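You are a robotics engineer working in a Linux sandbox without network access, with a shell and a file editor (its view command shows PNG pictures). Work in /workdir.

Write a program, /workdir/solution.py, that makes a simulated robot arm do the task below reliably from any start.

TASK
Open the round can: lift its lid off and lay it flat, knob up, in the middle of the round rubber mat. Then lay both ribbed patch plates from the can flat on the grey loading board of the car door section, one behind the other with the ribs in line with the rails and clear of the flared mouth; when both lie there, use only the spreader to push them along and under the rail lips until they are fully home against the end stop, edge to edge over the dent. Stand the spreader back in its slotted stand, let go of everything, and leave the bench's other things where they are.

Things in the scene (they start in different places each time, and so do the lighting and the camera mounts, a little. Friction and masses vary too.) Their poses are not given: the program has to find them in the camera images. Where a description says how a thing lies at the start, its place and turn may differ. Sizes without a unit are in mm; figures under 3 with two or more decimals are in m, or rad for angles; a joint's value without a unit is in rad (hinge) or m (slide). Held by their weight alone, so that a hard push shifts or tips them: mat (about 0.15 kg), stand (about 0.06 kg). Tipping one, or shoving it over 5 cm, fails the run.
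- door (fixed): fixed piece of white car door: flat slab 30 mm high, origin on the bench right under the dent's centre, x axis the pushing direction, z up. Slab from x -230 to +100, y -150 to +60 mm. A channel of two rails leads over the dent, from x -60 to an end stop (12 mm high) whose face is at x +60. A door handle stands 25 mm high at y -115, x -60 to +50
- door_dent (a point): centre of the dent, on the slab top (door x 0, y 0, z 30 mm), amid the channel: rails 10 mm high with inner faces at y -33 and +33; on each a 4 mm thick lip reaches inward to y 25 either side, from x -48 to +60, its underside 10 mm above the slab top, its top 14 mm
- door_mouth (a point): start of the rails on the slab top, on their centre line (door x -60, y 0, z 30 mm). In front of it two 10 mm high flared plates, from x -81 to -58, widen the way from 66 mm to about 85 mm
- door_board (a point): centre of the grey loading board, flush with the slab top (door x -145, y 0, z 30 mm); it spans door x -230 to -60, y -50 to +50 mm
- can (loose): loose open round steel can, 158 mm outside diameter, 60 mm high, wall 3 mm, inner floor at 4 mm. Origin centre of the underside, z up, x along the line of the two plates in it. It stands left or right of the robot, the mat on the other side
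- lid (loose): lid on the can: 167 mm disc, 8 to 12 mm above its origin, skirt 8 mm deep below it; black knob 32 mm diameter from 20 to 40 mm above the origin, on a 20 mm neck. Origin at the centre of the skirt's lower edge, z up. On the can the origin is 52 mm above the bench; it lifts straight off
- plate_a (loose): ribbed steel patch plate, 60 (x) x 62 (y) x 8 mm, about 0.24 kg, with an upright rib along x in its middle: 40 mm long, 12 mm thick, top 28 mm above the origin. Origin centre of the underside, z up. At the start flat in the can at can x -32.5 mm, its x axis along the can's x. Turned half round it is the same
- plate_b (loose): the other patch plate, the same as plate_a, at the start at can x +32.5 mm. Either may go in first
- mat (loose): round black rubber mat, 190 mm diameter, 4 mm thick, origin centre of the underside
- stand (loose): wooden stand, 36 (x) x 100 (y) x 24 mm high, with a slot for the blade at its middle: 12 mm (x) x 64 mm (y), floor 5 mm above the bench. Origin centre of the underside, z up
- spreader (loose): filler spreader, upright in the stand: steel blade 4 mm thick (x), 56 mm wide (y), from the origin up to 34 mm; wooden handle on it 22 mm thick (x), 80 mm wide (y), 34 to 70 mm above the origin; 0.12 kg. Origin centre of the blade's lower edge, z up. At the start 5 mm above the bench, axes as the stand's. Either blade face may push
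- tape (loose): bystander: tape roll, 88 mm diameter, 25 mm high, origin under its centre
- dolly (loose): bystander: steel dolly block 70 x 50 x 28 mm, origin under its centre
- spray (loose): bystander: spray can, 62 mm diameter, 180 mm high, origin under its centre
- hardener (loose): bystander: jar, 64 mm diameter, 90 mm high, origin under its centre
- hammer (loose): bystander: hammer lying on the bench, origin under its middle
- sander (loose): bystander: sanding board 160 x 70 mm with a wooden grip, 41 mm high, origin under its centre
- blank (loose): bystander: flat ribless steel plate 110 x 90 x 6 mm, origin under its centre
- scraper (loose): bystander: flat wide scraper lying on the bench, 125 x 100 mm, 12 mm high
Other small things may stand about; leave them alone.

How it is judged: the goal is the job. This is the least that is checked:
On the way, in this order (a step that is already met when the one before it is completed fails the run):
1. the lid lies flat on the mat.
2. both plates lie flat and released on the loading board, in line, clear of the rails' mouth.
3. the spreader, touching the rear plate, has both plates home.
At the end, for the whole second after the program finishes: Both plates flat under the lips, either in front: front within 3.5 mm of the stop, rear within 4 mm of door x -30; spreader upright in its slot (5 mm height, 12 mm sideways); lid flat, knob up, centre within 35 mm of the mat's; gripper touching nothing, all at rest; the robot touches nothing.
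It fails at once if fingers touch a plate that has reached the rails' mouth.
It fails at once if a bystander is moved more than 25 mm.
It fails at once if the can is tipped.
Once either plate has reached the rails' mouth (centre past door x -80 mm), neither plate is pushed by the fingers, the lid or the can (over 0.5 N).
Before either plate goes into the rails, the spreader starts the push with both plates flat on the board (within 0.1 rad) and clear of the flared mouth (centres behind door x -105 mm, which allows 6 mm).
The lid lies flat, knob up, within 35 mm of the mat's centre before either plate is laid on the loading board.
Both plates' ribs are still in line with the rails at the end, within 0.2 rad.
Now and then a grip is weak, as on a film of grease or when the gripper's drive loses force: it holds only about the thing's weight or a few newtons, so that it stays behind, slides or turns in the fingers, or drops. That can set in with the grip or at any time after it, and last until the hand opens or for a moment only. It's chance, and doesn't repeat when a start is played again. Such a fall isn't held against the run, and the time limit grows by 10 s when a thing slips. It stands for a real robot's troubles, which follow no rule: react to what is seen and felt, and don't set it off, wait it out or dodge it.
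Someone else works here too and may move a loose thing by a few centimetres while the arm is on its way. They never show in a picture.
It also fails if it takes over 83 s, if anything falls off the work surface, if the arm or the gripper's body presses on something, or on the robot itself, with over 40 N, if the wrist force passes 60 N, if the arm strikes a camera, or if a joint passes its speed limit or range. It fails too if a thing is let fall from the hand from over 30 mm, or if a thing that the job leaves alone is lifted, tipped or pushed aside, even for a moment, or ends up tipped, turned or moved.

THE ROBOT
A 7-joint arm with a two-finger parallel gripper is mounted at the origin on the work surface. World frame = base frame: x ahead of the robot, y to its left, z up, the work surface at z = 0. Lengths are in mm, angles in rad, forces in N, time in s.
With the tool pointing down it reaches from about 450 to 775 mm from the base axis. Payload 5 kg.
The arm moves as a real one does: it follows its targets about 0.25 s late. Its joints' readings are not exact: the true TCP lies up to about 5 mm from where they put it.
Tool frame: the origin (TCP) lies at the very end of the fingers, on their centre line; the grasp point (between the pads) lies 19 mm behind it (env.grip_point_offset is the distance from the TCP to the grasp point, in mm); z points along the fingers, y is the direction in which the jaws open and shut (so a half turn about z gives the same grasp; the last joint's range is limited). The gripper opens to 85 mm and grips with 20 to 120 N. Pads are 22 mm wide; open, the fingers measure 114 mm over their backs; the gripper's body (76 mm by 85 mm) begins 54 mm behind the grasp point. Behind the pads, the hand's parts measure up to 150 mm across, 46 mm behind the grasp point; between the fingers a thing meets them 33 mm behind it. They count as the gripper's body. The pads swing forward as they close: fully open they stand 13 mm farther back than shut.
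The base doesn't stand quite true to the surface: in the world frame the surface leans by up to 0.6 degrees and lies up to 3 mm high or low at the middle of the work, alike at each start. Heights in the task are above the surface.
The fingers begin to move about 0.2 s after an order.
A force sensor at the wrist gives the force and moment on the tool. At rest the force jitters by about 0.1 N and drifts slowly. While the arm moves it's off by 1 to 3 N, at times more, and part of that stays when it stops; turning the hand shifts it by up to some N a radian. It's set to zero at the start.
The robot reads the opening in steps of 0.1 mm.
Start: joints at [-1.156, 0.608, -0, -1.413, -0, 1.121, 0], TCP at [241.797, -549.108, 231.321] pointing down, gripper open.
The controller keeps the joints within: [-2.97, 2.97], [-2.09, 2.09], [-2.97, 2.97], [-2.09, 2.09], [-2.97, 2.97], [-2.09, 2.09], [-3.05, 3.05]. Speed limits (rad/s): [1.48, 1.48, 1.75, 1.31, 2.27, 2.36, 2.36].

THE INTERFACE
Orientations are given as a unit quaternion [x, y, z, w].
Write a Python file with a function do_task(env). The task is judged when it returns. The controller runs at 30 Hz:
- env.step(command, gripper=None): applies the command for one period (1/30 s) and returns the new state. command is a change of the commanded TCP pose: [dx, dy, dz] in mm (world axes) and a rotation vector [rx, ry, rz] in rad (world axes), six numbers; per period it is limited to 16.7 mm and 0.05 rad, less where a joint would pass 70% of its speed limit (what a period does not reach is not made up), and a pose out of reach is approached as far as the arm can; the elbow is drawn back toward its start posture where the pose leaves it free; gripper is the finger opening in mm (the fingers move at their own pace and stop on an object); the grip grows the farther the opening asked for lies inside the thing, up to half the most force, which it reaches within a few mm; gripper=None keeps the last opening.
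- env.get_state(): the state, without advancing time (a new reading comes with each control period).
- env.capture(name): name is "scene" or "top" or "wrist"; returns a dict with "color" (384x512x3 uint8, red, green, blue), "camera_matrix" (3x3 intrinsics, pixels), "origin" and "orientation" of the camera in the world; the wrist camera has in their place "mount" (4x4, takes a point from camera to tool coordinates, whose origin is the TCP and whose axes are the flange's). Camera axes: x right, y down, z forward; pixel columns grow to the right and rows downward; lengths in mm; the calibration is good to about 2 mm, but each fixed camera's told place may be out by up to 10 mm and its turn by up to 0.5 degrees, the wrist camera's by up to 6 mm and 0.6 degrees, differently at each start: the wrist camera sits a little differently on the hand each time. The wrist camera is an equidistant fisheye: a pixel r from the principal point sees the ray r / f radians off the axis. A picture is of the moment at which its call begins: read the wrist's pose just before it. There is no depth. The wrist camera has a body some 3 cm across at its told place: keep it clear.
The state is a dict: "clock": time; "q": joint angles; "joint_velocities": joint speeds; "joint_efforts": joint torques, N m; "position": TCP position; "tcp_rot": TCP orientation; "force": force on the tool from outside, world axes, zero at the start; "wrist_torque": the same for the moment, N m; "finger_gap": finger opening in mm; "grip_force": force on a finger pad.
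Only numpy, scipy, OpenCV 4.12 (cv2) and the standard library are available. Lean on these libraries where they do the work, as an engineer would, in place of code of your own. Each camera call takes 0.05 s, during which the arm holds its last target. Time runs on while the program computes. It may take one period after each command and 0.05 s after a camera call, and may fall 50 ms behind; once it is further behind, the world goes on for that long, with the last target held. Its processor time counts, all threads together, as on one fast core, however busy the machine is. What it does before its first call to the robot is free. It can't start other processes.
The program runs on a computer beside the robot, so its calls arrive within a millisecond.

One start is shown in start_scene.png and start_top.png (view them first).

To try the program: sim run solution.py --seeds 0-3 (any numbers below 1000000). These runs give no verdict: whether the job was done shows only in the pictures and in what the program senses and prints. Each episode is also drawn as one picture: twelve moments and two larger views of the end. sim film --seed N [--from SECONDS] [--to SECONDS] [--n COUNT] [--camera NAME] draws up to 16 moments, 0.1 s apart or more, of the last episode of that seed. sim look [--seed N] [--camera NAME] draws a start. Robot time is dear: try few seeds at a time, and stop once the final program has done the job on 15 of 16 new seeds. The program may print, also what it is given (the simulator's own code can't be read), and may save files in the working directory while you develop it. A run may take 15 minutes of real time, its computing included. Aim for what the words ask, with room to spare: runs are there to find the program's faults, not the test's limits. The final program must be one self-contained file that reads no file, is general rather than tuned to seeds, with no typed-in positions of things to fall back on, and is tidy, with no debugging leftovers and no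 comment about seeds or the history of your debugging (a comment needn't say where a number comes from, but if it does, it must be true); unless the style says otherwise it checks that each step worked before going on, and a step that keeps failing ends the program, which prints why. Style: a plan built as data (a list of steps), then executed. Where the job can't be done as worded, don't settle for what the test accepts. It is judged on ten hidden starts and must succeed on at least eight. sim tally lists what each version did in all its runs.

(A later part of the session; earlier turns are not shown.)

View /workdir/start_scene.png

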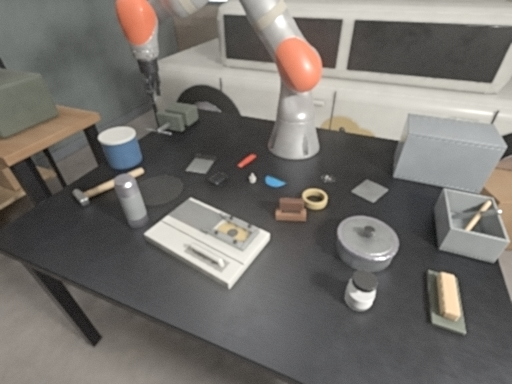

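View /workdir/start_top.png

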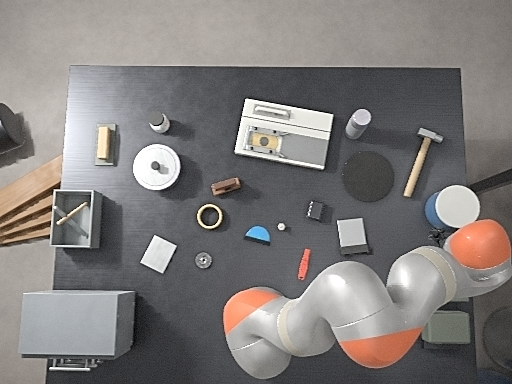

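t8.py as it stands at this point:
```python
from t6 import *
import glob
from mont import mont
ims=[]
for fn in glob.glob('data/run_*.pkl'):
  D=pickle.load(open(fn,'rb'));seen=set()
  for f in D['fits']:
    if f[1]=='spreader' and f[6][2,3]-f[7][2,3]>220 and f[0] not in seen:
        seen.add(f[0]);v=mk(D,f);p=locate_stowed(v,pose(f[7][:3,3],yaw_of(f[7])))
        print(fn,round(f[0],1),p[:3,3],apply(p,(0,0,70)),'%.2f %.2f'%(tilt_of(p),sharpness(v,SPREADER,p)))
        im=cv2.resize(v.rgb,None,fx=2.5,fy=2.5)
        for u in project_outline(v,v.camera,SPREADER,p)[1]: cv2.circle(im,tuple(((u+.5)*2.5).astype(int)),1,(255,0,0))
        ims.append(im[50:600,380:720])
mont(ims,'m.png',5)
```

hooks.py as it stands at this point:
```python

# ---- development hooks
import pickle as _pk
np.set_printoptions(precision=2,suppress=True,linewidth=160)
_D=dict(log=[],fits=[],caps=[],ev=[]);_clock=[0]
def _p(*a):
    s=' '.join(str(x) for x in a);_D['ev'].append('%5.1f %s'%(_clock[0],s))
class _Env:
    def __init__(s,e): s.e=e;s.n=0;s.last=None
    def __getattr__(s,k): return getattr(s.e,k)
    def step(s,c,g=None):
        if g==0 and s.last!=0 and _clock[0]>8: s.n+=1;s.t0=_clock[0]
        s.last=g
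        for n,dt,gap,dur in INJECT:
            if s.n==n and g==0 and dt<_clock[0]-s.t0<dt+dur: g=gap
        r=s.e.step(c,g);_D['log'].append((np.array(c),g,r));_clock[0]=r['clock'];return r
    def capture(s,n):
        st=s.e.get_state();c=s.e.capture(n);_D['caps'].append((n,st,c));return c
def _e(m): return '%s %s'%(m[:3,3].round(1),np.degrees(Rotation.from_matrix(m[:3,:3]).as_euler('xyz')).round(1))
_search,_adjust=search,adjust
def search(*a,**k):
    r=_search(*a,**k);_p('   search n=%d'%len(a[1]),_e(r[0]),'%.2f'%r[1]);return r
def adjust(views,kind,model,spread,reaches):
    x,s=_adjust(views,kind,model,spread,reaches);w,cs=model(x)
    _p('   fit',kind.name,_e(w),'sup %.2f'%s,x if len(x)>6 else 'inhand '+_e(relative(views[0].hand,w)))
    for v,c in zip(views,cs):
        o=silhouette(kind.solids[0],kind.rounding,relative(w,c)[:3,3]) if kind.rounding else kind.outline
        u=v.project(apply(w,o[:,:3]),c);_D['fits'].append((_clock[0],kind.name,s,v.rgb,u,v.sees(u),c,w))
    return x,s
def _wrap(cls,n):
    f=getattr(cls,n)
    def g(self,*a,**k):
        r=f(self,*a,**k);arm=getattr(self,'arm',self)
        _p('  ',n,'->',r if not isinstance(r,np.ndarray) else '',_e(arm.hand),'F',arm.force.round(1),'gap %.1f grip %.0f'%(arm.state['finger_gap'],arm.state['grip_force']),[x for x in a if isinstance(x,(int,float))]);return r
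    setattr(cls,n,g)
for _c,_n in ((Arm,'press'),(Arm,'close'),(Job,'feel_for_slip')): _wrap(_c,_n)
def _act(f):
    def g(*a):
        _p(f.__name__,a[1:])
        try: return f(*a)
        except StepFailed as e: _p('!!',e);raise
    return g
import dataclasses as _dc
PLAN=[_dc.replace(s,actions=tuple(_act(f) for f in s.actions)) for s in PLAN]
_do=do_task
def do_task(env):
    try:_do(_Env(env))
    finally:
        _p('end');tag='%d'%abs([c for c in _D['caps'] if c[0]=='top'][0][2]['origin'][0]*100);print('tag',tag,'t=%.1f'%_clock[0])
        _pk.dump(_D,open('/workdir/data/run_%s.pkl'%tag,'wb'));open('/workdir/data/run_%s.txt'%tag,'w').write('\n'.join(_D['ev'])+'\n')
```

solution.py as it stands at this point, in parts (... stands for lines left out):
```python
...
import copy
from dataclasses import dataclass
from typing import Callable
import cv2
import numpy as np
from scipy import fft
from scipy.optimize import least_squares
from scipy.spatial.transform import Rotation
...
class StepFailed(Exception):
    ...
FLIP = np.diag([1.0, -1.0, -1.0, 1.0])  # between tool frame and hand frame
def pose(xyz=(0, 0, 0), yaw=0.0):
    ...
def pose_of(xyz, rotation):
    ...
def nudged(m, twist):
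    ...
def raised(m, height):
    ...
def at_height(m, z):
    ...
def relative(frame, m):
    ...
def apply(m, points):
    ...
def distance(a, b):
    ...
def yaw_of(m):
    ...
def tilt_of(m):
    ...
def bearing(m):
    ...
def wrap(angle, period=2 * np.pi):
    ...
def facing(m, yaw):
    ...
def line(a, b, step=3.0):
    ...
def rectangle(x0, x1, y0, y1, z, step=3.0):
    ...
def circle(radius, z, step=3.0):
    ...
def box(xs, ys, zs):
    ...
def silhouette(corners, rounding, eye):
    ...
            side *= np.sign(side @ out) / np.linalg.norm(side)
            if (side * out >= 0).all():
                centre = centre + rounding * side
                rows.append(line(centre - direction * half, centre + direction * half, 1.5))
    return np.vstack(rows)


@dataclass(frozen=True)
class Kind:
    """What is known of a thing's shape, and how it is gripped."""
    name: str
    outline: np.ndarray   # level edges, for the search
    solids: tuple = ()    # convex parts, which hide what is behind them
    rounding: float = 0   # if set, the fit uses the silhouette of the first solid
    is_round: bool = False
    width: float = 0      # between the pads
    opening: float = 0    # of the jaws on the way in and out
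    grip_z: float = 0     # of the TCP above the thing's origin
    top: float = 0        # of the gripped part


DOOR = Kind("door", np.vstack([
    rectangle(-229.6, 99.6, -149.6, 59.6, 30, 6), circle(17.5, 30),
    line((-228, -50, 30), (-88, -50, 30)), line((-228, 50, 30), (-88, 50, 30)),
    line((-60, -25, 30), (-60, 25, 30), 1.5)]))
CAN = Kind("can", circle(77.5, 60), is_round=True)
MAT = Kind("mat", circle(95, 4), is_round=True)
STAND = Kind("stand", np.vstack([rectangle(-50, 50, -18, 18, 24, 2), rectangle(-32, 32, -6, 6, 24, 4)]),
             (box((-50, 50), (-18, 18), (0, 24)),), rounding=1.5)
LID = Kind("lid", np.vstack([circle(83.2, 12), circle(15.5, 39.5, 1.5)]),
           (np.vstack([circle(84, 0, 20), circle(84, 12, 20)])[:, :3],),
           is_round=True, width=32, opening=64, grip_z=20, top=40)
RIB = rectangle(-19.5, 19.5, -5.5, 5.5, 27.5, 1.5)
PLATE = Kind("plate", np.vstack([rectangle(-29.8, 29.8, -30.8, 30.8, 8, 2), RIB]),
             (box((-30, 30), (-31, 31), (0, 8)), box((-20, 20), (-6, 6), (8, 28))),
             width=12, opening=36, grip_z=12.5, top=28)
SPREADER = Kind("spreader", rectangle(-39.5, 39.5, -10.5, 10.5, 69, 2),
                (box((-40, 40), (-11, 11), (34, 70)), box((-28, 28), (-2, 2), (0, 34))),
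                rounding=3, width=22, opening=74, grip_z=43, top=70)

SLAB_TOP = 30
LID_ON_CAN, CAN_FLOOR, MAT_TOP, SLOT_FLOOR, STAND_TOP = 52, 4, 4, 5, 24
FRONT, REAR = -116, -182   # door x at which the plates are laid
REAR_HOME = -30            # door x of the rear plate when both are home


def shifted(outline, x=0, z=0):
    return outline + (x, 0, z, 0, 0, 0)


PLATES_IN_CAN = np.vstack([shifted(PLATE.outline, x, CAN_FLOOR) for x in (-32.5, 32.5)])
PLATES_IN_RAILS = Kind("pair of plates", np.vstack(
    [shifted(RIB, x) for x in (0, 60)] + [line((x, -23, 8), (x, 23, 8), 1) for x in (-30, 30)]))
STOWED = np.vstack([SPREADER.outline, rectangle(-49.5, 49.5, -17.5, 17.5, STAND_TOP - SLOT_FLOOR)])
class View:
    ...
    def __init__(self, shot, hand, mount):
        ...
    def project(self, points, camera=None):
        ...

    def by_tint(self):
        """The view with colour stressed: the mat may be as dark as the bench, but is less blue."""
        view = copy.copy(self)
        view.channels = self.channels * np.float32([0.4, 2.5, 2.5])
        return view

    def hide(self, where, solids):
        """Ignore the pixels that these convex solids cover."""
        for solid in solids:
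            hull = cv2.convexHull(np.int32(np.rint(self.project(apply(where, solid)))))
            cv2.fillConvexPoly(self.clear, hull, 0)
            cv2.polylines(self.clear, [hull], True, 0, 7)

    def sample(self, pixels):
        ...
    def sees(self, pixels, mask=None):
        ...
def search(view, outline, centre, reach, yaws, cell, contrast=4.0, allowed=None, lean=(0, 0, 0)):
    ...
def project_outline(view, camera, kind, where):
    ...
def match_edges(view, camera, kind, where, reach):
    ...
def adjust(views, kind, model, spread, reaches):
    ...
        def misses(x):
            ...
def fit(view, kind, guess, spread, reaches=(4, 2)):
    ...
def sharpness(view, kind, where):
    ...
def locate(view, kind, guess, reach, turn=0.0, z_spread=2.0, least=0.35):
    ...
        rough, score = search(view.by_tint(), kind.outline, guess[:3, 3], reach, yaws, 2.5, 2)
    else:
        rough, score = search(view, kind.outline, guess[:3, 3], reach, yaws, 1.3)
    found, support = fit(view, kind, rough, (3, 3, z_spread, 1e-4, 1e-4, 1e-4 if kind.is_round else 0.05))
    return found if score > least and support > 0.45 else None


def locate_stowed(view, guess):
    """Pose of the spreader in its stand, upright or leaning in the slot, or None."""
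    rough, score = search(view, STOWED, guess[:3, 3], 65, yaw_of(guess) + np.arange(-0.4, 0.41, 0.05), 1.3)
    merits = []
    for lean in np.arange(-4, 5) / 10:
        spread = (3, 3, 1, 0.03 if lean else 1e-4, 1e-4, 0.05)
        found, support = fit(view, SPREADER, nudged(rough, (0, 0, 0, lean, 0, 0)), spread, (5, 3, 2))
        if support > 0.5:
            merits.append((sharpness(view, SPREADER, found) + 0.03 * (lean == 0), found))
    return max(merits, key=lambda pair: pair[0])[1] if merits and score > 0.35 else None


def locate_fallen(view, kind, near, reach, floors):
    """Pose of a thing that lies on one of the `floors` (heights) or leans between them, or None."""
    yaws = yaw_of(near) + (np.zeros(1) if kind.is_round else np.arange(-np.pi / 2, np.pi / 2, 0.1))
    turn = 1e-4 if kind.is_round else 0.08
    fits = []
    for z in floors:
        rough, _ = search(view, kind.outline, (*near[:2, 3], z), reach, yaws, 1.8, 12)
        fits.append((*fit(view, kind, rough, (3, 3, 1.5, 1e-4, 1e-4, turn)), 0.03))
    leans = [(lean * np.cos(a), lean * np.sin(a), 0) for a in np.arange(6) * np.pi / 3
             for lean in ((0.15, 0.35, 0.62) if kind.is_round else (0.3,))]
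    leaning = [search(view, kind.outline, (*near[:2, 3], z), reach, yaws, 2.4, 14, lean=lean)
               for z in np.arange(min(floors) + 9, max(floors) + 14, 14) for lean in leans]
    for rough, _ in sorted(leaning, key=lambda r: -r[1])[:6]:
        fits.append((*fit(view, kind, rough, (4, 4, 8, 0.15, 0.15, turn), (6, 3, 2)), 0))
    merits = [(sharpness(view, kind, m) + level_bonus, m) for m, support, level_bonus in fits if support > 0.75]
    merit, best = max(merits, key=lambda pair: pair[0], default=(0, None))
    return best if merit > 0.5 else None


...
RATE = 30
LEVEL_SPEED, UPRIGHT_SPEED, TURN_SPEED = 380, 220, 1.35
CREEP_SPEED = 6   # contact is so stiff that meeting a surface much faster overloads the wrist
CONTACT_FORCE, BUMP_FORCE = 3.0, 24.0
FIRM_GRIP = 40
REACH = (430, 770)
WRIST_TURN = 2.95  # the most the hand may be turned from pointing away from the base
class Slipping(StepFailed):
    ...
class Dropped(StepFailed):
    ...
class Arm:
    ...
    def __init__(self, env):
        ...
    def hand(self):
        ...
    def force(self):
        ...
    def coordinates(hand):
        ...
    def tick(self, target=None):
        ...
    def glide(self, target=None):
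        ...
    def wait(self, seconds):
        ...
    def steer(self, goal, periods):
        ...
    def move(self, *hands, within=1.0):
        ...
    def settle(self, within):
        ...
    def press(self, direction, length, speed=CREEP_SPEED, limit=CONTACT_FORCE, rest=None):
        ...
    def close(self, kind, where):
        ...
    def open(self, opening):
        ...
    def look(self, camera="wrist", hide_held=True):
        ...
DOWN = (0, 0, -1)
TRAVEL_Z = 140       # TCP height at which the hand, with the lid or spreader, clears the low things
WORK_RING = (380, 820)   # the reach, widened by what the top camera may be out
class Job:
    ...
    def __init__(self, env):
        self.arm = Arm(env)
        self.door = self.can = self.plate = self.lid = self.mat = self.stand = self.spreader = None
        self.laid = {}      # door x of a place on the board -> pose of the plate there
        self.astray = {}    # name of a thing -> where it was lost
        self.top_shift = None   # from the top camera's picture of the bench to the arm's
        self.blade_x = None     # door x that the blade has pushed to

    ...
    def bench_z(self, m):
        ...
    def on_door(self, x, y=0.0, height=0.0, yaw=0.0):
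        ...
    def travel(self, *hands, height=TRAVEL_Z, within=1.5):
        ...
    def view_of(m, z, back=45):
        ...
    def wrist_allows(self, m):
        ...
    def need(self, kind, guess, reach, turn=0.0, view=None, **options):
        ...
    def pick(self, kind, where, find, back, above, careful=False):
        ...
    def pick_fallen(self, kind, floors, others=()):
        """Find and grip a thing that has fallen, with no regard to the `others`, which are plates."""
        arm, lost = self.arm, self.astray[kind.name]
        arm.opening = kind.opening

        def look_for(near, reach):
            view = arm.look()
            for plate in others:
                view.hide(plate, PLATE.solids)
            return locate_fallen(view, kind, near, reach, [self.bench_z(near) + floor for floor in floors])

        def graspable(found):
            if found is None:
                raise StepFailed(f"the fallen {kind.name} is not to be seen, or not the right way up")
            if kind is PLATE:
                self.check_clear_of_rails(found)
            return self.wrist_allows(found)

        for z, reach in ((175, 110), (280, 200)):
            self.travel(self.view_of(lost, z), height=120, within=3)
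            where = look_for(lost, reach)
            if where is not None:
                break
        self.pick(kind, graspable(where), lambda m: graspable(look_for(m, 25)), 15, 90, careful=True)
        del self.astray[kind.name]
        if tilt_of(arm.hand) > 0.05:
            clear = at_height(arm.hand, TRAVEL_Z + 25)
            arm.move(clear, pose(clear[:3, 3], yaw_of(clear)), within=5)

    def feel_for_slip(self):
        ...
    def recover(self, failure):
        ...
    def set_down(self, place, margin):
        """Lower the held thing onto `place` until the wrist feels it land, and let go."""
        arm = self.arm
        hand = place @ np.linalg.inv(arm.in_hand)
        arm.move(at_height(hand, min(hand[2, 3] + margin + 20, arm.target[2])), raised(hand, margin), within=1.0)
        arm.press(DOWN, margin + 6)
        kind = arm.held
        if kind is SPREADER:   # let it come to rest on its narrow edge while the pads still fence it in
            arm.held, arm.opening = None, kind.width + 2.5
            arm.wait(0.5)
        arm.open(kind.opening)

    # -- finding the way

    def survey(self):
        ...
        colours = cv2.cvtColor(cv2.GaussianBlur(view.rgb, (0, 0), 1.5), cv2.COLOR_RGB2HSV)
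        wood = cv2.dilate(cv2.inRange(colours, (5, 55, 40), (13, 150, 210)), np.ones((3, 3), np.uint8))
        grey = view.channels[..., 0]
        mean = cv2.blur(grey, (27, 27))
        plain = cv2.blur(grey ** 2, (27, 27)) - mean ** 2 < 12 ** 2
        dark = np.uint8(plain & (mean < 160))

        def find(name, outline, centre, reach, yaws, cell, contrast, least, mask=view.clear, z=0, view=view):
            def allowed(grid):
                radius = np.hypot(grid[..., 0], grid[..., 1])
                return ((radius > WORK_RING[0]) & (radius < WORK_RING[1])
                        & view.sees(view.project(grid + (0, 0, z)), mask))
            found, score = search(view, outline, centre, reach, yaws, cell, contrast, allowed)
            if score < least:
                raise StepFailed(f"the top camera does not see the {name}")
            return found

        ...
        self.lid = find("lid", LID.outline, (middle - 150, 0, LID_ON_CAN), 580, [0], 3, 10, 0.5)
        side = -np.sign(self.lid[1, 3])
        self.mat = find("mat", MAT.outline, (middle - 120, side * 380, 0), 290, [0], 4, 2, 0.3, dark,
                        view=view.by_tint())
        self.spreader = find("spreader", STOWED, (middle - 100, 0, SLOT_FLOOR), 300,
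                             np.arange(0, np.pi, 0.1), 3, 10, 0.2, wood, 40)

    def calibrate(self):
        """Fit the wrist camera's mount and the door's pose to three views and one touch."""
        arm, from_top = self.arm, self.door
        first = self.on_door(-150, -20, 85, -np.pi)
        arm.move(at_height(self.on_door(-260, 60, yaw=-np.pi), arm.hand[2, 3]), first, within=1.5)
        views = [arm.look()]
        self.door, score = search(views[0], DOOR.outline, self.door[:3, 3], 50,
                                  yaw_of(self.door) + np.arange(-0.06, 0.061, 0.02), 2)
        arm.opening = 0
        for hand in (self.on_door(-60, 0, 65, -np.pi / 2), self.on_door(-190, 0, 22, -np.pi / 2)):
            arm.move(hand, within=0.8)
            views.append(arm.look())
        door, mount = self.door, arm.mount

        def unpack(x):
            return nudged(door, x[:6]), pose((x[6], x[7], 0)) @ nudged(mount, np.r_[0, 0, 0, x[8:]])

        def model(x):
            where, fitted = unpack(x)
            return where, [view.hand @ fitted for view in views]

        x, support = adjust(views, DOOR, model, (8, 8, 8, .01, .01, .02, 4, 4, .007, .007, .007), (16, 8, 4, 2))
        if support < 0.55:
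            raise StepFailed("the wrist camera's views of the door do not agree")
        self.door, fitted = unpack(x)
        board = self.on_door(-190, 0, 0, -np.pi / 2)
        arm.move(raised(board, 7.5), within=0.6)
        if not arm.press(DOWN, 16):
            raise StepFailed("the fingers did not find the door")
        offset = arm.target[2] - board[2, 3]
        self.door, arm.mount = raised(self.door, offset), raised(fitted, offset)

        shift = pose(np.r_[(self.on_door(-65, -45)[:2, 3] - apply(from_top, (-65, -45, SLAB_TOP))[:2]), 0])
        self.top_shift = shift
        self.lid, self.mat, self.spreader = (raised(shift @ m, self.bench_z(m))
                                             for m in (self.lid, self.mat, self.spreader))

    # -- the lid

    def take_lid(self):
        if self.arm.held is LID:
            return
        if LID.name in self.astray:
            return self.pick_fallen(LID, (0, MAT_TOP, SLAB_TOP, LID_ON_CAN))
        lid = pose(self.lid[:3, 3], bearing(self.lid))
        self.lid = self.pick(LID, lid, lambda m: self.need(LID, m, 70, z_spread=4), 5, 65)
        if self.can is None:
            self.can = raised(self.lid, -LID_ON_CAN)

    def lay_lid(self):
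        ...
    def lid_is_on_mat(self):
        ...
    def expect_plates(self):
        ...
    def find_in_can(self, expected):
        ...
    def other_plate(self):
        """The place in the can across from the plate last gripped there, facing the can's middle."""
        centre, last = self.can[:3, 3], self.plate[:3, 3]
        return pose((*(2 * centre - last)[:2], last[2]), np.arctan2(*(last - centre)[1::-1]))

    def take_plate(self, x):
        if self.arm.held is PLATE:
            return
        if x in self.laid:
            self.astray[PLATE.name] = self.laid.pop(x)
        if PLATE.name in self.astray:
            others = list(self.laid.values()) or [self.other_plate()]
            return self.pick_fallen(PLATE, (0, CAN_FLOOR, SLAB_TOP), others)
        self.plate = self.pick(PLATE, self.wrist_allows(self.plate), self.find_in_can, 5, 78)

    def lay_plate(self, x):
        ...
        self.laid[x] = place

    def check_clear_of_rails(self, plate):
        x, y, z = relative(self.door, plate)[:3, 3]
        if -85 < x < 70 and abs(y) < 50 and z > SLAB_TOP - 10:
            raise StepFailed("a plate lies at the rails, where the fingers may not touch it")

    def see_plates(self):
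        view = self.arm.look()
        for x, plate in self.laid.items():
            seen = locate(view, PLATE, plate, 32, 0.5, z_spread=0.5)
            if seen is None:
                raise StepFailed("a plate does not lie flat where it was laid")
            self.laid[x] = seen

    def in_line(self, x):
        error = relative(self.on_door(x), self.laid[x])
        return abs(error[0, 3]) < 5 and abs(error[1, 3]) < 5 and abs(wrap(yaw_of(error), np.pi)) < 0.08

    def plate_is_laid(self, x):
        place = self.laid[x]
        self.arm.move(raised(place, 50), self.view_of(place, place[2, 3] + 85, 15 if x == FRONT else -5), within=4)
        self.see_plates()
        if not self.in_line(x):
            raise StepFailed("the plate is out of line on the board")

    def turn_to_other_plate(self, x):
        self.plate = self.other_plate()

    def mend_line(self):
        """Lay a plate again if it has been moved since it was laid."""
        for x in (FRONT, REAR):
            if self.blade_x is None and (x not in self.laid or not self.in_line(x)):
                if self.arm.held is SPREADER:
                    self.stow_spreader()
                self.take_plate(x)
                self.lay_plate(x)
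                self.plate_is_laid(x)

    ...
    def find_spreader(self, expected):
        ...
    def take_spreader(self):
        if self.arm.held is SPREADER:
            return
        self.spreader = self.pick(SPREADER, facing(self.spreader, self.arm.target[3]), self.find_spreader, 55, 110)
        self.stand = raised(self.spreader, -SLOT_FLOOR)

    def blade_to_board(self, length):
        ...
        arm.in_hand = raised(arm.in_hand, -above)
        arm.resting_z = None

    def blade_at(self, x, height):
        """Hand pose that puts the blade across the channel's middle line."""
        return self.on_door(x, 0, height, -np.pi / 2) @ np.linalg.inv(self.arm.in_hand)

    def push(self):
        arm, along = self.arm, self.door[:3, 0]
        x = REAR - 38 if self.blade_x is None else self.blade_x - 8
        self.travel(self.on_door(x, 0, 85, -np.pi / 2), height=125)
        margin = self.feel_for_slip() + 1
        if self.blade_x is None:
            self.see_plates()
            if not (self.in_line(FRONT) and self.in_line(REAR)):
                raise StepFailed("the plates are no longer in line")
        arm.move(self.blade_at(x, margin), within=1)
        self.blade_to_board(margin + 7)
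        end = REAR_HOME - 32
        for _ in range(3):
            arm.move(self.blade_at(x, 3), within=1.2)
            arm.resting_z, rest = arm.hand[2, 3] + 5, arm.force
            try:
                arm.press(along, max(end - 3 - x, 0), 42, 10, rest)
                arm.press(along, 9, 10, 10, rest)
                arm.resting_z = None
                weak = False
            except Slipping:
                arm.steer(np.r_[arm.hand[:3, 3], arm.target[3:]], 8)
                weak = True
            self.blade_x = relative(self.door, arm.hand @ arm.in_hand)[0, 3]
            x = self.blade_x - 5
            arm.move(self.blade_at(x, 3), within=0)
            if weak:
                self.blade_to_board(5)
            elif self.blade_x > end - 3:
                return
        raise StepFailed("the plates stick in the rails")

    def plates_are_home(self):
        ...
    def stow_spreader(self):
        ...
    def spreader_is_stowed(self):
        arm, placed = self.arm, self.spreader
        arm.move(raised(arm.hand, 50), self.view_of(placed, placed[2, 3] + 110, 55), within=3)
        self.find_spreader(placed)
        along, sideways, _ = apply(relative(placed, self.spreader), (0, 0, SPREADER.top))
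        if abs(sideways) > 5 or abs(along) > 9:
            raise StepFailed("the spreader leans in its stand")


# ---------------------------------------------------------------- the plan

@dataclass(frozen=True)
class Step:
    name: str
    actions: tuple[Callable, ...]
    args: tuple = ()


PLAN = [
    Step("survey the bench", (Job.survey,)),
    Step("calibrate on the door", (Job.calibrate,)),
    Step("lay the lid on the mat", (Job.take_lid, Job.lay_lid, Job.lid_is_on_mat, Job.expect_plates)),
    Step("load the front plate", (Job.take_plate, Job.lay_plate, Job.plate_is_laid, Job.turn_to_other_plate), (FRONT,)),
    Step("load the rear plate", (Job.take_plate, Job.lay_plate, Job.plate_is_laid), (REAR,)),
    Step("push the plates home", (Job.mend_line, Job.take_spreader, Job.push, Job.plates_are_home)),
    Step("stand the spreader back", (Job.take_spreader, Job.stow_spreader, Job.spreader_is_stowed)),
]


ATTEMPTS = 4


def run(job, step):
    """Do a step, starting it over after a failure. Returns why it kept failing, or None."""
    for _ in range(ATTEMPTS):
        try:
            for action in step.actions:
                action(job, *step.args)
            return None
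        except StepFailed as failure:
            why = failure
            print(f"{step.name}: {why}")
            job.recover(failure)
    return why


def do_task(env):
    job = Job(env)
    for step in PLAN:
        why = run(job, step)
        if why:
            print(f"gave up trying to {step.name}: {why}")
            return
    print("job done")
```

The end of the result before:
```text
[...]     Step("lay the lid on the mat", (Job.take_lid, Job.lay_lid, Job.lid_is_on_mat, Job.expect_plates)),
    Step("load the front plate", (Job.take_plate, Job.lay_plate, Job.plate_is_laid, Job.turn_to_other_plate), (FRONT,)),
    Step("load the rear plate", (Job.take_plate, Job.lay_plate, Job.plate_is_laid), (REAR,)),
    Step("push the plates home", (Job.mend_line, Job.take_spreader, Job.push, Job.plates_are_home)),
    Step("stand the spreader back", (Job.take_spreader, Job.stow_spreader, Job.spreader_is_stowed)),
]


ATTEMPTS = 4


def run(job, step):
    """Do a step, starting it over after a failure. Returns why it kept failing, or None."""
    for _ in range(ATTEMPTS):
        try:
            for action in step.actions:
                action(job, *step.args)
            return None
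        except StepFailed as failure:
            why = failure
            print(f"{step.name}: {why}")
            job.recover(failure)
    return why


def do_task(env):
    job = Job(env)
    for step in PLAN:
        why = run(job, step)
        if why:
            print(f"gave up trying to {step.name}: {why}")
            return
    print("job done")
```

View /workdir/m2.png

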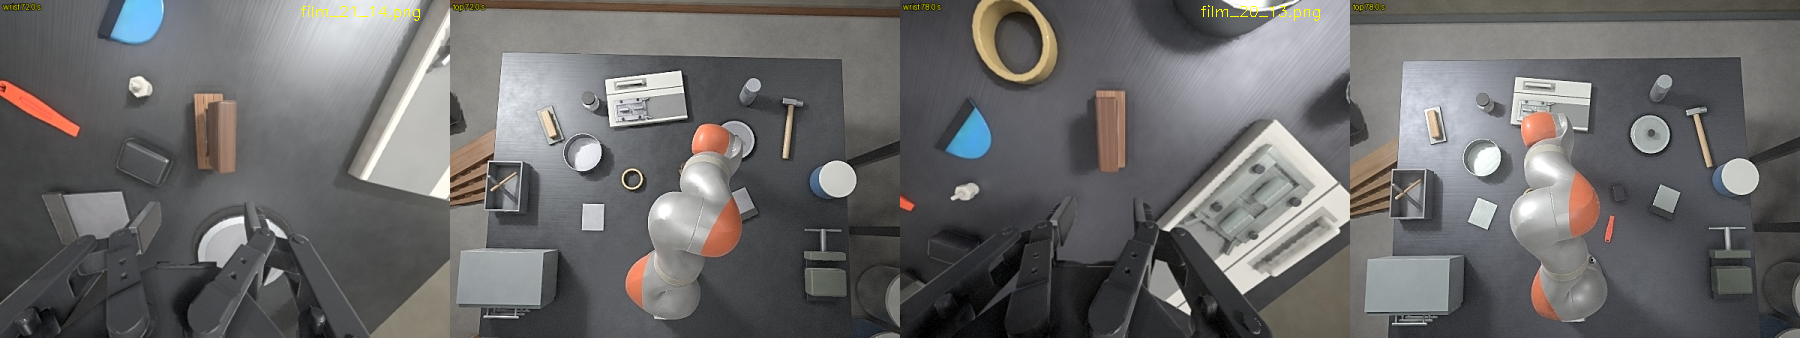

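```bash
cd /workdir; tail -12 data/run_19324.txt | cut -c1-150; python3 t8.py
```

View /workdir/m.png

```text
 69.5 spreader_is_stowed ()
 70.4    search n=190 [442.9 -91.9  10.2] [  0.    0.  111.5] 0.59
 70.4    fit spreader [443.8 -91.2  10.8] [-22.8  -1.2 108.7] sup 0.31 inhand [  53.7   -1.9 -108.5] [-23.2  -1.2  -2.8]
 70.4    fit spreader [440.6 -93.6   9.6] [-15.7   0.7 113.8] sup 0.36 inhand [  52.6    2.  -109.7] [-16.    0.7   2.2]
 70.4    fit spreader [438.4 -95.1   9.5] [ -6.4  -0.5 108.3] sup 0.44 inhand [  52.1    4.6 -109.8] [-6.8 -0.5 -3.2]
 70.4    fit spreader [448.4 -92.4  10.9] [-12.5  -0.3 109.6] sup 0.52 inhand [  50.9   -5.7 -108.3] [-12.9  -0.3  -1.9]
 70.4    fit spreader [444.3 -93.9  10.3] [  0.   -0.  111.5] sup 0.86 inhand [  51.    -1.4 -109. ] [-0.3  0.  -0.1]
 70.4    fit spreader [442.8 -93.5   6.8] [  5.7   0.4 107.9] sup 0.51 inhand [  51.9   -0.1 -112.5] [ 5.4  0.4 -3.6]
 70.4    fit spreader [445.5 -90.9   9.1] [  8.1   0.3 110. ] sup 0.63 inhand [  53.3   -3.5 -110.2] [ 7.7  0.3 -1.5]
 70.4    fit spreader [434.8 -96.9  11.5] [ 28.1  -0.2 111.9] sup 0.78 inhand [  51.7    8.6 -107.9] [27.8 -0.1  0.4]
 70.4    fit spreader [445.8 -92.1   8.6] [ 21.3   0.2 111. ] sup 0.52 inhand [  52.2   -3.4 -110.6] [20.9  0.3 -0.5]
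 70.4 end
data/run_19324.pkl 45.2 [442.3 -93.8   9.9] [442.3 -93.8  79.9] 0.00 0.48
data/run_19324.pkl 70.4 [444.5 -94.   11.2] [444.5 -94.   81.2] 0.00 0.52
```

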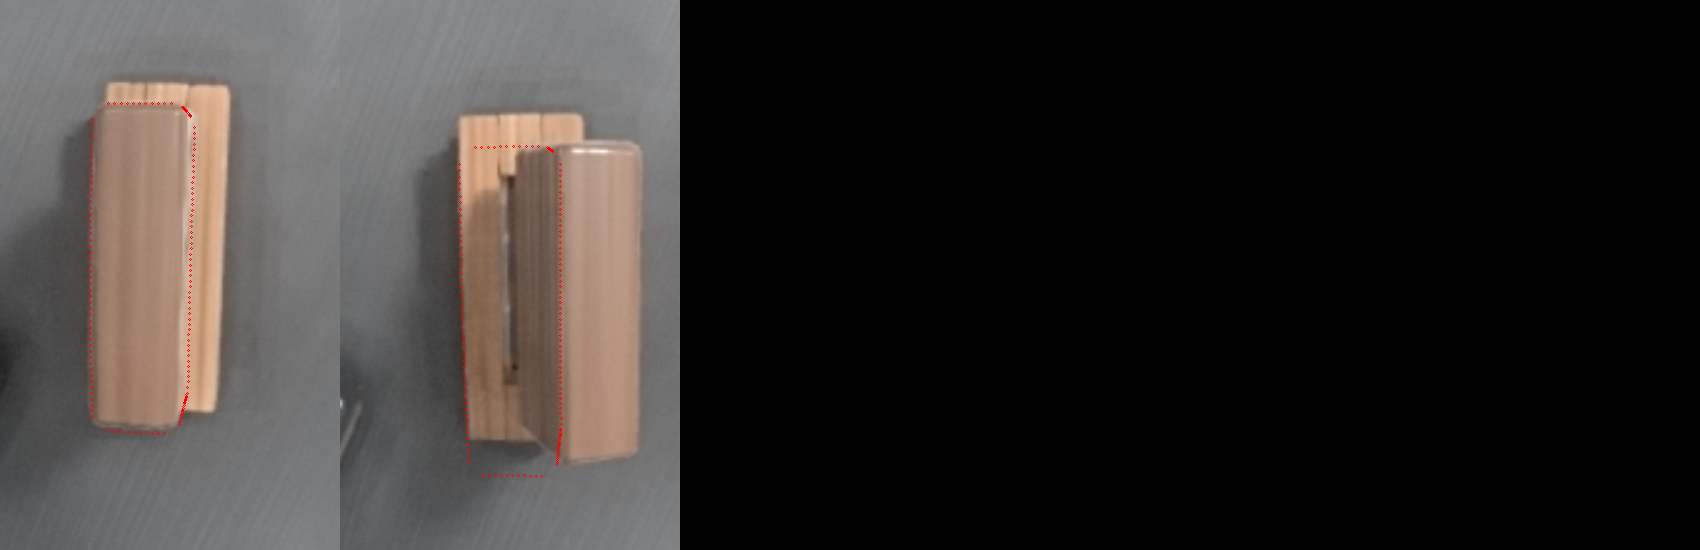

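```bash
cd /workdir; cp data/run_19324.pkl keep_19324.pkl; python3 - <<'E'
s=open('solution.py').read()
def rep(a,b,n=1):
    global s
    assert s.count(a)==n,(a,s.count(a))
    s=s.replace(a,b)
def between(a,b,new):
    global s
    i=s.index(a);j=s.index(b,i);s=s[:i]+new+s[j:]
between("def locate_stowed","def locate_fallen",'''def locate_stowed(view, guess):
    """Pose of the spreader in its stand, upright or leaning in the slot, or None."""
    rough, score = search(view, STOWED, guess[:3, 3], 65, yaw_of(guess) + np.arange(-0.4, 0.41, 0.05), 1.3)
    wood = view.channels[..., 1] > 14

    def covers_wood(stand, spreader):
        covered = np.zeros(wood.shape, np.uint8)
        for where, solid in ((stand, STAND.solids[0]), (spreader, SPREADER.solids[0])):
            cv2.fillConvexPoly(covered, view.hull(where, solid), 1)
        return 2 * np.count_nonzero(covered & wood) - np.count_nonzero(covered)

    # As the spreader leans over, its edge slides to the other side of the slot.
    leanings = [nudged(pose(), (0, 8 * lean, SLOT_FLOOR, lean, 0, 0)) for lean in np.arange(-4, 5) * 0.12]
    stands = [rough @ pose((0, y, -SLOT_FLOOR)) for y in range(-28, 29, 2)]
    _, spreader = max(((stand, stand @ leaning) for stand in stands for leaning in leanings),
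                      key=lambda pair: covers_wood(*pair))
    lean_spread = 0.05 if tilt_of(spreader) > 0.05 else 1e-4
    found, support = fit(view, SPREADER, spreader, (3, 3, 1, lean_spread, 1e-4, 0.05), (5, 3, 2))
    return found if score > 0.35 and support > 0.5 else None


''')
rep('''    def hide(self''','''    def hull(self, where, solid):
        return cv2.convexHull(np.int32(np.rint(self.project(apply(where, solid)))))

    def hide(self''')
rep("hull = cv2.convexHull(np.int32(np.rint(self.project(apply(where, solid)))))\n            cv2.fill","hull = self.hull(where, solid)\n            cv2.fill")

# bookkeeping of fallen things
rep('''        self.pick(kind, graspable(where), lambda m: graspable(look_for(m, 25)), 15, 90, careful=True)
        del self.astray[kind.name]
''','''        self.astray[kind.name] = self.pick(kind, graspable(where), lambda m: graspable(look_for(m, 25)),
                                           back=15, above=90, careful=True)
''')
rep('''        arm.open(kind.opening)

    # -- finding''','''        arm.open(kind.opening)
        self.astray.pop(kind.name, None)

    # -- finding''')
rep("name of a thing -> where it was lost","name of a thing -> where it fell, until it has been set down again")
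rep("z_spread=4), 5, 65)","z_spread=4), back=5, above=65)")
rep("self.find_in_can, 5, 78)","self.find_in_can, back=5, above=78)")
rep('''        self.spreader = self.pick(SPREADER, facing(self.spreader, self.arm.target[3]), self.find_spreader, 55, 110)
''','''        spreader = facing(self.spreader, self.arm.target[3])
        self.spreader = self.pick(SPREADER, spreader, self.find_spreader, back=55, above=110)
''')
# survey
between("        def find(name, outline","    def calibrate",'''        def find(name, view, outline, side, yaws, cell, contrast, least, mask=view.clear, z=0):
            """Search the reach ahead of the robot: all of it, or its left (side 1) or right (-1)."""
            def allowed(grid):
                x, y = grid[..., 0], grid[..., 1]
                return ((np.hypot(x, y) > WORK_RING[0]) & (np.hypot(x, y) < WORK_RING[1]) & (x > 0.8 * abs(y) - 50)
                        & (side * y >= 0) & view.sees(view.project(grid + (0, 0, z)), mask))
            height = {"lid": LID_ON_CAN, "spreader": SLOT_FLOOR}.get(name, 0)
            found, score = search(view, outline, (REACH[0], 0, height), 580, yaws, cell, contrast, allowed)
            if score < least:
                raise StepFailed(f"the top camera does not see the {name}")
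            return found

''') if False else None
rep('''        def find(name, outline, centre, reach, yaws, cell, contrast, least, mask=view.clear, z=0, view=view):
''','''        def find(name, outline, centre, reach, yaws, cell, contrast, least, mask=view.clear, z=0, view=view):
            """Search an area for a thing that is within reach and has `mask` at height z over its origin."""
''')
rep('''        arm, from_top = self.arm, self.door
        first = self.on_door(-150, -20, 85, -np.pi)
        arm.move(at_height(self.on_door(-260, 60, yaw=-np.pi), arm.hand[2, 3]), first, within=1.5)
        views = [arm.look()]
        self.door, score = search(views[0], DOOR.outline, self.door[:3, 3], 50,
                                  yaw_of(self.door) + np.arange(-0.06, 0.061, 0.02), 2)
''','''        arm, from_top = self.arm, self.door
        high = max(arm.hand[2, 3], TRAVEL_Z)
        arm.move(at_height(self.on_door(-260, 60, yaw=-np.pi), high), self.on_door(-150, -20, 85, -np.pi),
                 within=1.5)
        views = [arm.look()]
        self.door, _ = search(views[0], DOOR.outline, self.door[:3, 3], 50,
                              yaw_of(self.door) + np.arange(-0.06, 0.061, 0.02), 2)
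''')
rep('''        shift = pose(np.r_[(self.on_door(-65, -45)[:2, 3] - apply(from_top, (-65, -45, SLAB_TOP))[:2]), 0])
        self.top_shift = shift
        self.lid, self.mat, self.spreader = (raised(shift @ m, self.bench_z(m))''','''        middle = DOOR.outline[:, :3].mean(0)
        self.top_shift = pose((apply(self.door, middle) - apply(from_top, middle)) * (1, 1, 0))
        self.lid, self.mat, self.spreader = (raised(self.top_shift @ m, self.bench_z(m))''')
rep('''        if self.can is None:
            self.can = raised(self.lid, -LID_ON_CAN)
''','''        if self.can is None:   # first lifted off the can
            self.can = raised(self.lid, -LID_ON_CAN)
''')
rep('''        centre, last = self.can[:3, 3], self.plate[:3, 3]
        return pose((*(2 * centre - last)[:2], last[2]), np.arctan2(*(last - centre)[1::-1]))
''','''        x, y = self.plate[:2, 3] - self.can[:2, 3]
        return pose(self.can[:3, 3] + (-x, -y, CAN_FLOOR), np.arctan2(y, x))

    def expect_other_plate(self):
        self.plate = self.other_plate()
''')
between("    def turn_to_other_plate","    def mend_line","")
between("    def see_plates","    def in_line",'''    def see_plates(self, *needed):
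        """Measure the plates on the board again; those at the `needed` places must be seen."""
        view = self.arm.look()
        for x, plate in self.laid.items():
            seen = locate(view, PLATE, plate, 32, 0.5, z_spread=0.5)
            if seen is not None:
                self.laid[x] = seen
            elif x in needed:
                raise StepFailed("a plate does not lie flat where it was laid")

''')
rep('''        place = self.laid[x]
        self.arm.move(raised(place, 50), self.view_of(place, place[2, 3] + 85, 15 if x == FRONT else -5), within=4)
        self.see_plates()
''','''        place = self.laid[x]
        self.arm.move(raised(place, 50), self.view_of(place, place[2, 3] + 85, 10), within=4)
        self.see_plates(x)
''')
rep("self.travel(self.on_door(x, 0, 85, -np.pi / 2), height=125)","self.travel(self.on_door(x, 35, 85, -np.pi / 2), height=125)")
rep("            self.see_plates()\n","            self.see_plates(FRONT, REAR)\n")
rep('''    def push(self):
''','''    def push(self):
        """Push from behind the rear plate, or from where an earlier push stopped, until the end stop is felt."""
''')
rep("        self.find_spreader(placed)\n","        self.find_spreader(placed)\n        arm.settle(0.5)\n")
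between("@dataclass(frozen=True)\nclass Step","def do_task",'''@dataclass(frozen=True)
class Step:
    name: str
    actions: tuple[Callable, ...]
    check: Callable | None = None   # for steps whose actions don't check their own result
    args: tuple = ()


PLAN = [
    Step("survey the bench", (Job.survey,)),
    Step("calibrate on the door", (Job.calibrate,)),
    Step("lay the lid on the mat", (Job.take_lid, Job.lay_lid), Job.lid_is_on_mat),
    Step("choose the first plate", (Job.expect_plates,)),
    Step("load the front plate", (Job.take_plate, Job.lay_plate), Job.plate_is_laid, (FRONT,)),
    Step("choose the second plate", (Job.expect_other_plate,)),
    Step("load the rear plate", (Job.take_plate, Job.lay_plate), Job.plate_is_laid, (REAR,)),
    Step("push the plates home", (Job.mend_line, Job.take_spreader, Job.push), Job.plates_are_home),
    Step("stand the spreader back", (Job.take_spreader, Job.stow_spreader), Job.spreader_is_stowed),
]
ATTEMPTS = 4


def run(job, step):
    """Do a step, starting it over after a failure. Returns why it kept failing, or None."""
    for _ in range(ATTEMPTS):
        try:
            for action in step.actions:
                action(job, *step.args)
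            if step.check:
                step.check(job, *step.args)
            return None
        except StepFailed as failure:
            why = str(failure)
            print(f"{step.name}: {why}")
            job.recover(failure)
    return why


''')
open('solution.py','w').write(s)
h=open('hooks.py').read().replace("for f in s.actions))","for f in s.actions),check=s.check and _act(s.check))")
open('hooks.py','w').write(h)
E
time python3 t8.py; cp m.png m2.png; (cat solution.py hooks.py; cat <<'E'
INJECT=[]
_sd=Job.set_down;_once=[1]
def _crooked(self,place,margin):
    if self.arm.held is SPREADER and _once:
        _once.pop();place=nudged(place,(0,1,0,.12,0,0))
    _sd(self,place,margin)
Job.set_down=_crooked
E
) > dev.py; rm data/run_*; sim run dev.py --seeds 15; grep -v "search\|fit plate" data/run_*.txt | cut -c1-150 | sed -n '/take_spreader/,$p'; python3 t8.py
```

View /workdir/m2.png

View /workdir/m.png

```text
data/run_19324.pkl 45.2 [442.3 -93.8   9.9] [442.3 -93.8  79.9] 0.00 0.48
data/run_19324.pkl 70.4 [434.  -97.3  11.6] [465.6 -84.7  72.7] 0.51 0.55
seed 15: stopped at 83.00 s: out of time (83.0 s, 0.19 s of it while the program computed)
  peaks (forces smoothed over 0.04 s; joint_speed as a share of its limit): {'wrist_N': 17.62, 'joint_speed': 0.69}
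  printed:
    stand the spreader back: the spreader leans in its stand
    stand the spreader back: the spreader leans in its stand
    tag 17225 t=83.0
seed 15 drawn, picture: /workdir/pics/film_22_15.png
1 run
 42.1 take_spreader ()
 44.9    fit spreader [403.5 156.8   4.9] [ 0.   0.  95.7] sup 0.98 inhand [  59.3    9.3 -117.4] [ 0.   0.  -1.5]
 46.7    close -> None [403.5 156.8  48. ] [-0.  -0.  95.7] F [-1.4 -0.7  8.4] gap 21.2 grip 58 []
 46.7 push ()
 49.2    fit spreader [ 637.3 -146.6   78.8] [ -0.2  -0.9 -10. ] sup 1.00 inhand [  0.5   0.4 -41.8] [-0.2 -0.9  0.1]
 49.2    fit spreader [ 637.8 -146.7   79.2] [ -0.1  -1.4 -10. ] sup 1.00 inhand [  1.1   0.4 -41.4] [-0.1 -1.4  0. ]
 49.2    fit spreader [ 635.2 -145.7   74.9] [ -0.1   0.7 -10. ] sup 0.86 inhand [ -1.7   1.  -45.7] [-0.   0.7  0.1]
 49.2    fit spreader [ 633.3 -143.5   57.2] [  0.    0.9 -10. ] sup 0.77 inhand [ -3.9   2.8 -63.4] [0.  0.9 0. ]
 49.2    fit spreader [ 634.  -143.8   58. ] [ -0.    0.4 -10. ] sup 0.76 inhand [ -3.2   2.6 -62.6] [-0.   0.4  0.1]
 49.2    feel_for_slip -> 3.5 [ 636.7 -146.9  120.6] [ -0.    0.  -10.1] F [ 0.3 -0.1 -1.6] gap 21.2 grip 59 []
 52.1    press -> True [ 671.1 -154.2   74. ] [ -0.    0.  -10.4] F [-0.4 -0.  -1. ] gap 21.2 grip 59 [11.5]
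 56.4    press -> False [698.8  -3.4  77.7] [ -0.    0.  -10.4] F [-0.3 -0.7 -0.9] gap 21.2 grip 59 [155, 42, 10]
 57.5    press -> True [699.9   2.5  77.7] [ -0.    0.  -10.4] F [-0.4  0.  -1.2] gap 21.2 grip 59 [9, 10, 10]
 57.6 plates_are_home ()
 59.3    fit pair of plates [708.5  33.8  36.1] [ 0.   0.  79.5] sup 0.86 inhand [ 58.9  -6.3 -89.9] [-0.  -0.  89.9]
 59.3 take_spreader ()
 59.3 stow_spreader ()
 61.4    fit stand [404.5 156.7   3.7] [-0.   0.  95.5] sup 1.00 inhand [  78.8   11.2 -121.4] [-0.   0.   0.1]
 61.4    fit spreader [422.7  80.3  85.5] [-0.  -0.7 95.5] sup 1.00 inhand [  1.1   0.1 -39.5] [-0.  -0.7 -0. ]
 61.4    fit spreader [422.7  80.7  85. ] [-0.1 -1.2 95.5] sup 1.00 inhand [  1.4   0.2 -40.1] [-0.1 -1.2 -0. ]
 61.4    fit spreader [422.6  80.4  84.3] [-0.1 -1.2 95.6] sup 1.00 inhand [  1.2   0.2 -40.8] [-0.1 -1.2  0. ]
 61.4    fit spreader [422.4  77.8  80. ] [-0.1  0.8 95.7] sup 0.89 inhand [ -1.5   0.7 -45. ] [-0.1  0.8  0.2]
 61.4    fit spreader [420.7  76.7  62. ] [-0.  -0.3 95.6] sup 0.58 inhand [ -2.3   2.5 -63.1] [-0.  -0.3  0.1]
 61.4    feel_for_slip -> 3.5 [423.   79.3 125. ] [ 0.  -0.  95.5] F [-0.2 -0.5 -1.3] gap 21.2 grip 59 []
 64.0    press -> False [404.7 155.7  63.2] [ 0.  -0.  95.5] F [-0.3 -0.6 -1. ] gap 21.2 grip 59 [7.0]
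 65.7    press -> True [408.4 156.   48.3] [ 6.8 -0.  95.5] F [-0.2 -0.5 -0.8] gap 21.2 grip 59 [9.5]
 66.7 spreader_is_stowed ()
 67.7    fit spreader [400.7 155.1   8.6] [22.6 -0.2 96.1] sup 0.97 inhand [  50.2   11.1 -109.2] [22.3 -0.2  0.6]
 67.9 !! the spreader leans in its stand
 67.9 take_spreader ()
 68.1    fit spreader [402.  162.3  15.1] [21.2 -0.8 95.3] sup 0.66 inhand [  59.6    9.6 -103.7] [21.2 -0.8 -0.2]
 70.0    close -> None [408.8 162.8  58.3] [-0.  -0.  95.3] F [-2.3 -0.4 11. ] gap 25.1 grip 55 []
 70.0 stow_spreader ()
 71.3    fit stand [391.  155.3   5.4] [ 0.  -0.  95.7] sup 1.00 inhand [  73.1   24.  -119.6] [0.  0.  0.4]
 71.3    fit spreader [421.6  88.1  82.7] [-0.1 -2.8 95.2] sup 0.43 inhand [  3.5  -0.3 -42.3] [-0.  -2.8 -0.1]
 71.3    fit spreader [421.6  86.6  81.2] [-0.  -1.3 95.2] sup 0.41 inhand [  2.   -0.1 -43.8] [-0.  -1.3 -0.1]
 71.3    fit spreader [421.2  82.2  73.7] [ 0.   2.  95.4] sup 0.51 inhand [ -2.3   0.6 -51.3] [0.1 2.  0. ]
 71.3    fit spreader [420.7  85.3  70.1] [-0.  -0.9 95.4] sup 0.53 inhand [  0.8   0.9 -54.9] [ 0.  -0.9  0.1]
 71.3    fit spreader [419.2  83.9  52.5] [ 0.1 -1.9 95.3] sup 0.63 inhand [ -0.4   2.5 -72.5] [ 0.1 -1.9 -0.1]
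 71.3    feel_for_slip -> 8 [421.6  84.6 125. ] [-0.  -0.  95.3] F [-0.4 -0.5 -1.2] gap 24.9 grip 53 []
 75.4    press -> False [393.4 156.1  94.1] [-0.  -0.  95.7] F [-0.5 -0.4 -1.2] gap 24.9 grip 53 [16]
 78.6    press -> True [393.4 156.1  78. ] [-0.  -0.  95.7] F [-0.2 -0.6 -0.9] gap 24.9 grip 53 [14]
 79.6 spreader_is_stowed ()
 80.6    fit spreader [389.3 157.1   9.2] [13.3  0.1 95.1] sup 0.70 inhand [  51.2   21.5 -111.3] [13.3  0.1 -0.6]
 80.8 !! the spreader leans in its stand
 80.8 take_spreader ()
 80.9    fit spreader [384.7 154.    9.1] [ 9.6  0.1 94.7] sup 0.84 inhand [  50.8   27.1 -111.3] [ 9.6  0.1 -1. ]
 83.0 end
data/run_17225.pkl 44.9 [403.4 156.7   4. ] [403.4 156.7  74. ] 0.00 0.50
data/run_17225.pkl 67.7 [400.7 154.9   8.4] [427.5 157.7  73.1] 0.40 0.48
data/run_17225.pkl 68.1 [403.8 161.1  19.4] [427.2 163.3  85.4] 0.34 0.43
data/run_17225.pkl 80.6 [385.5 151.4   9.4] [396.5 152.4  78.5] 0.16 0.34
data/run_17225.pkl 80.9 [384.7 153.8   9.3] [396.5 154.8  78.3] 0.17 0.34

real	0m0.984s
user	0m1.422s
sys	0m0.110s
```

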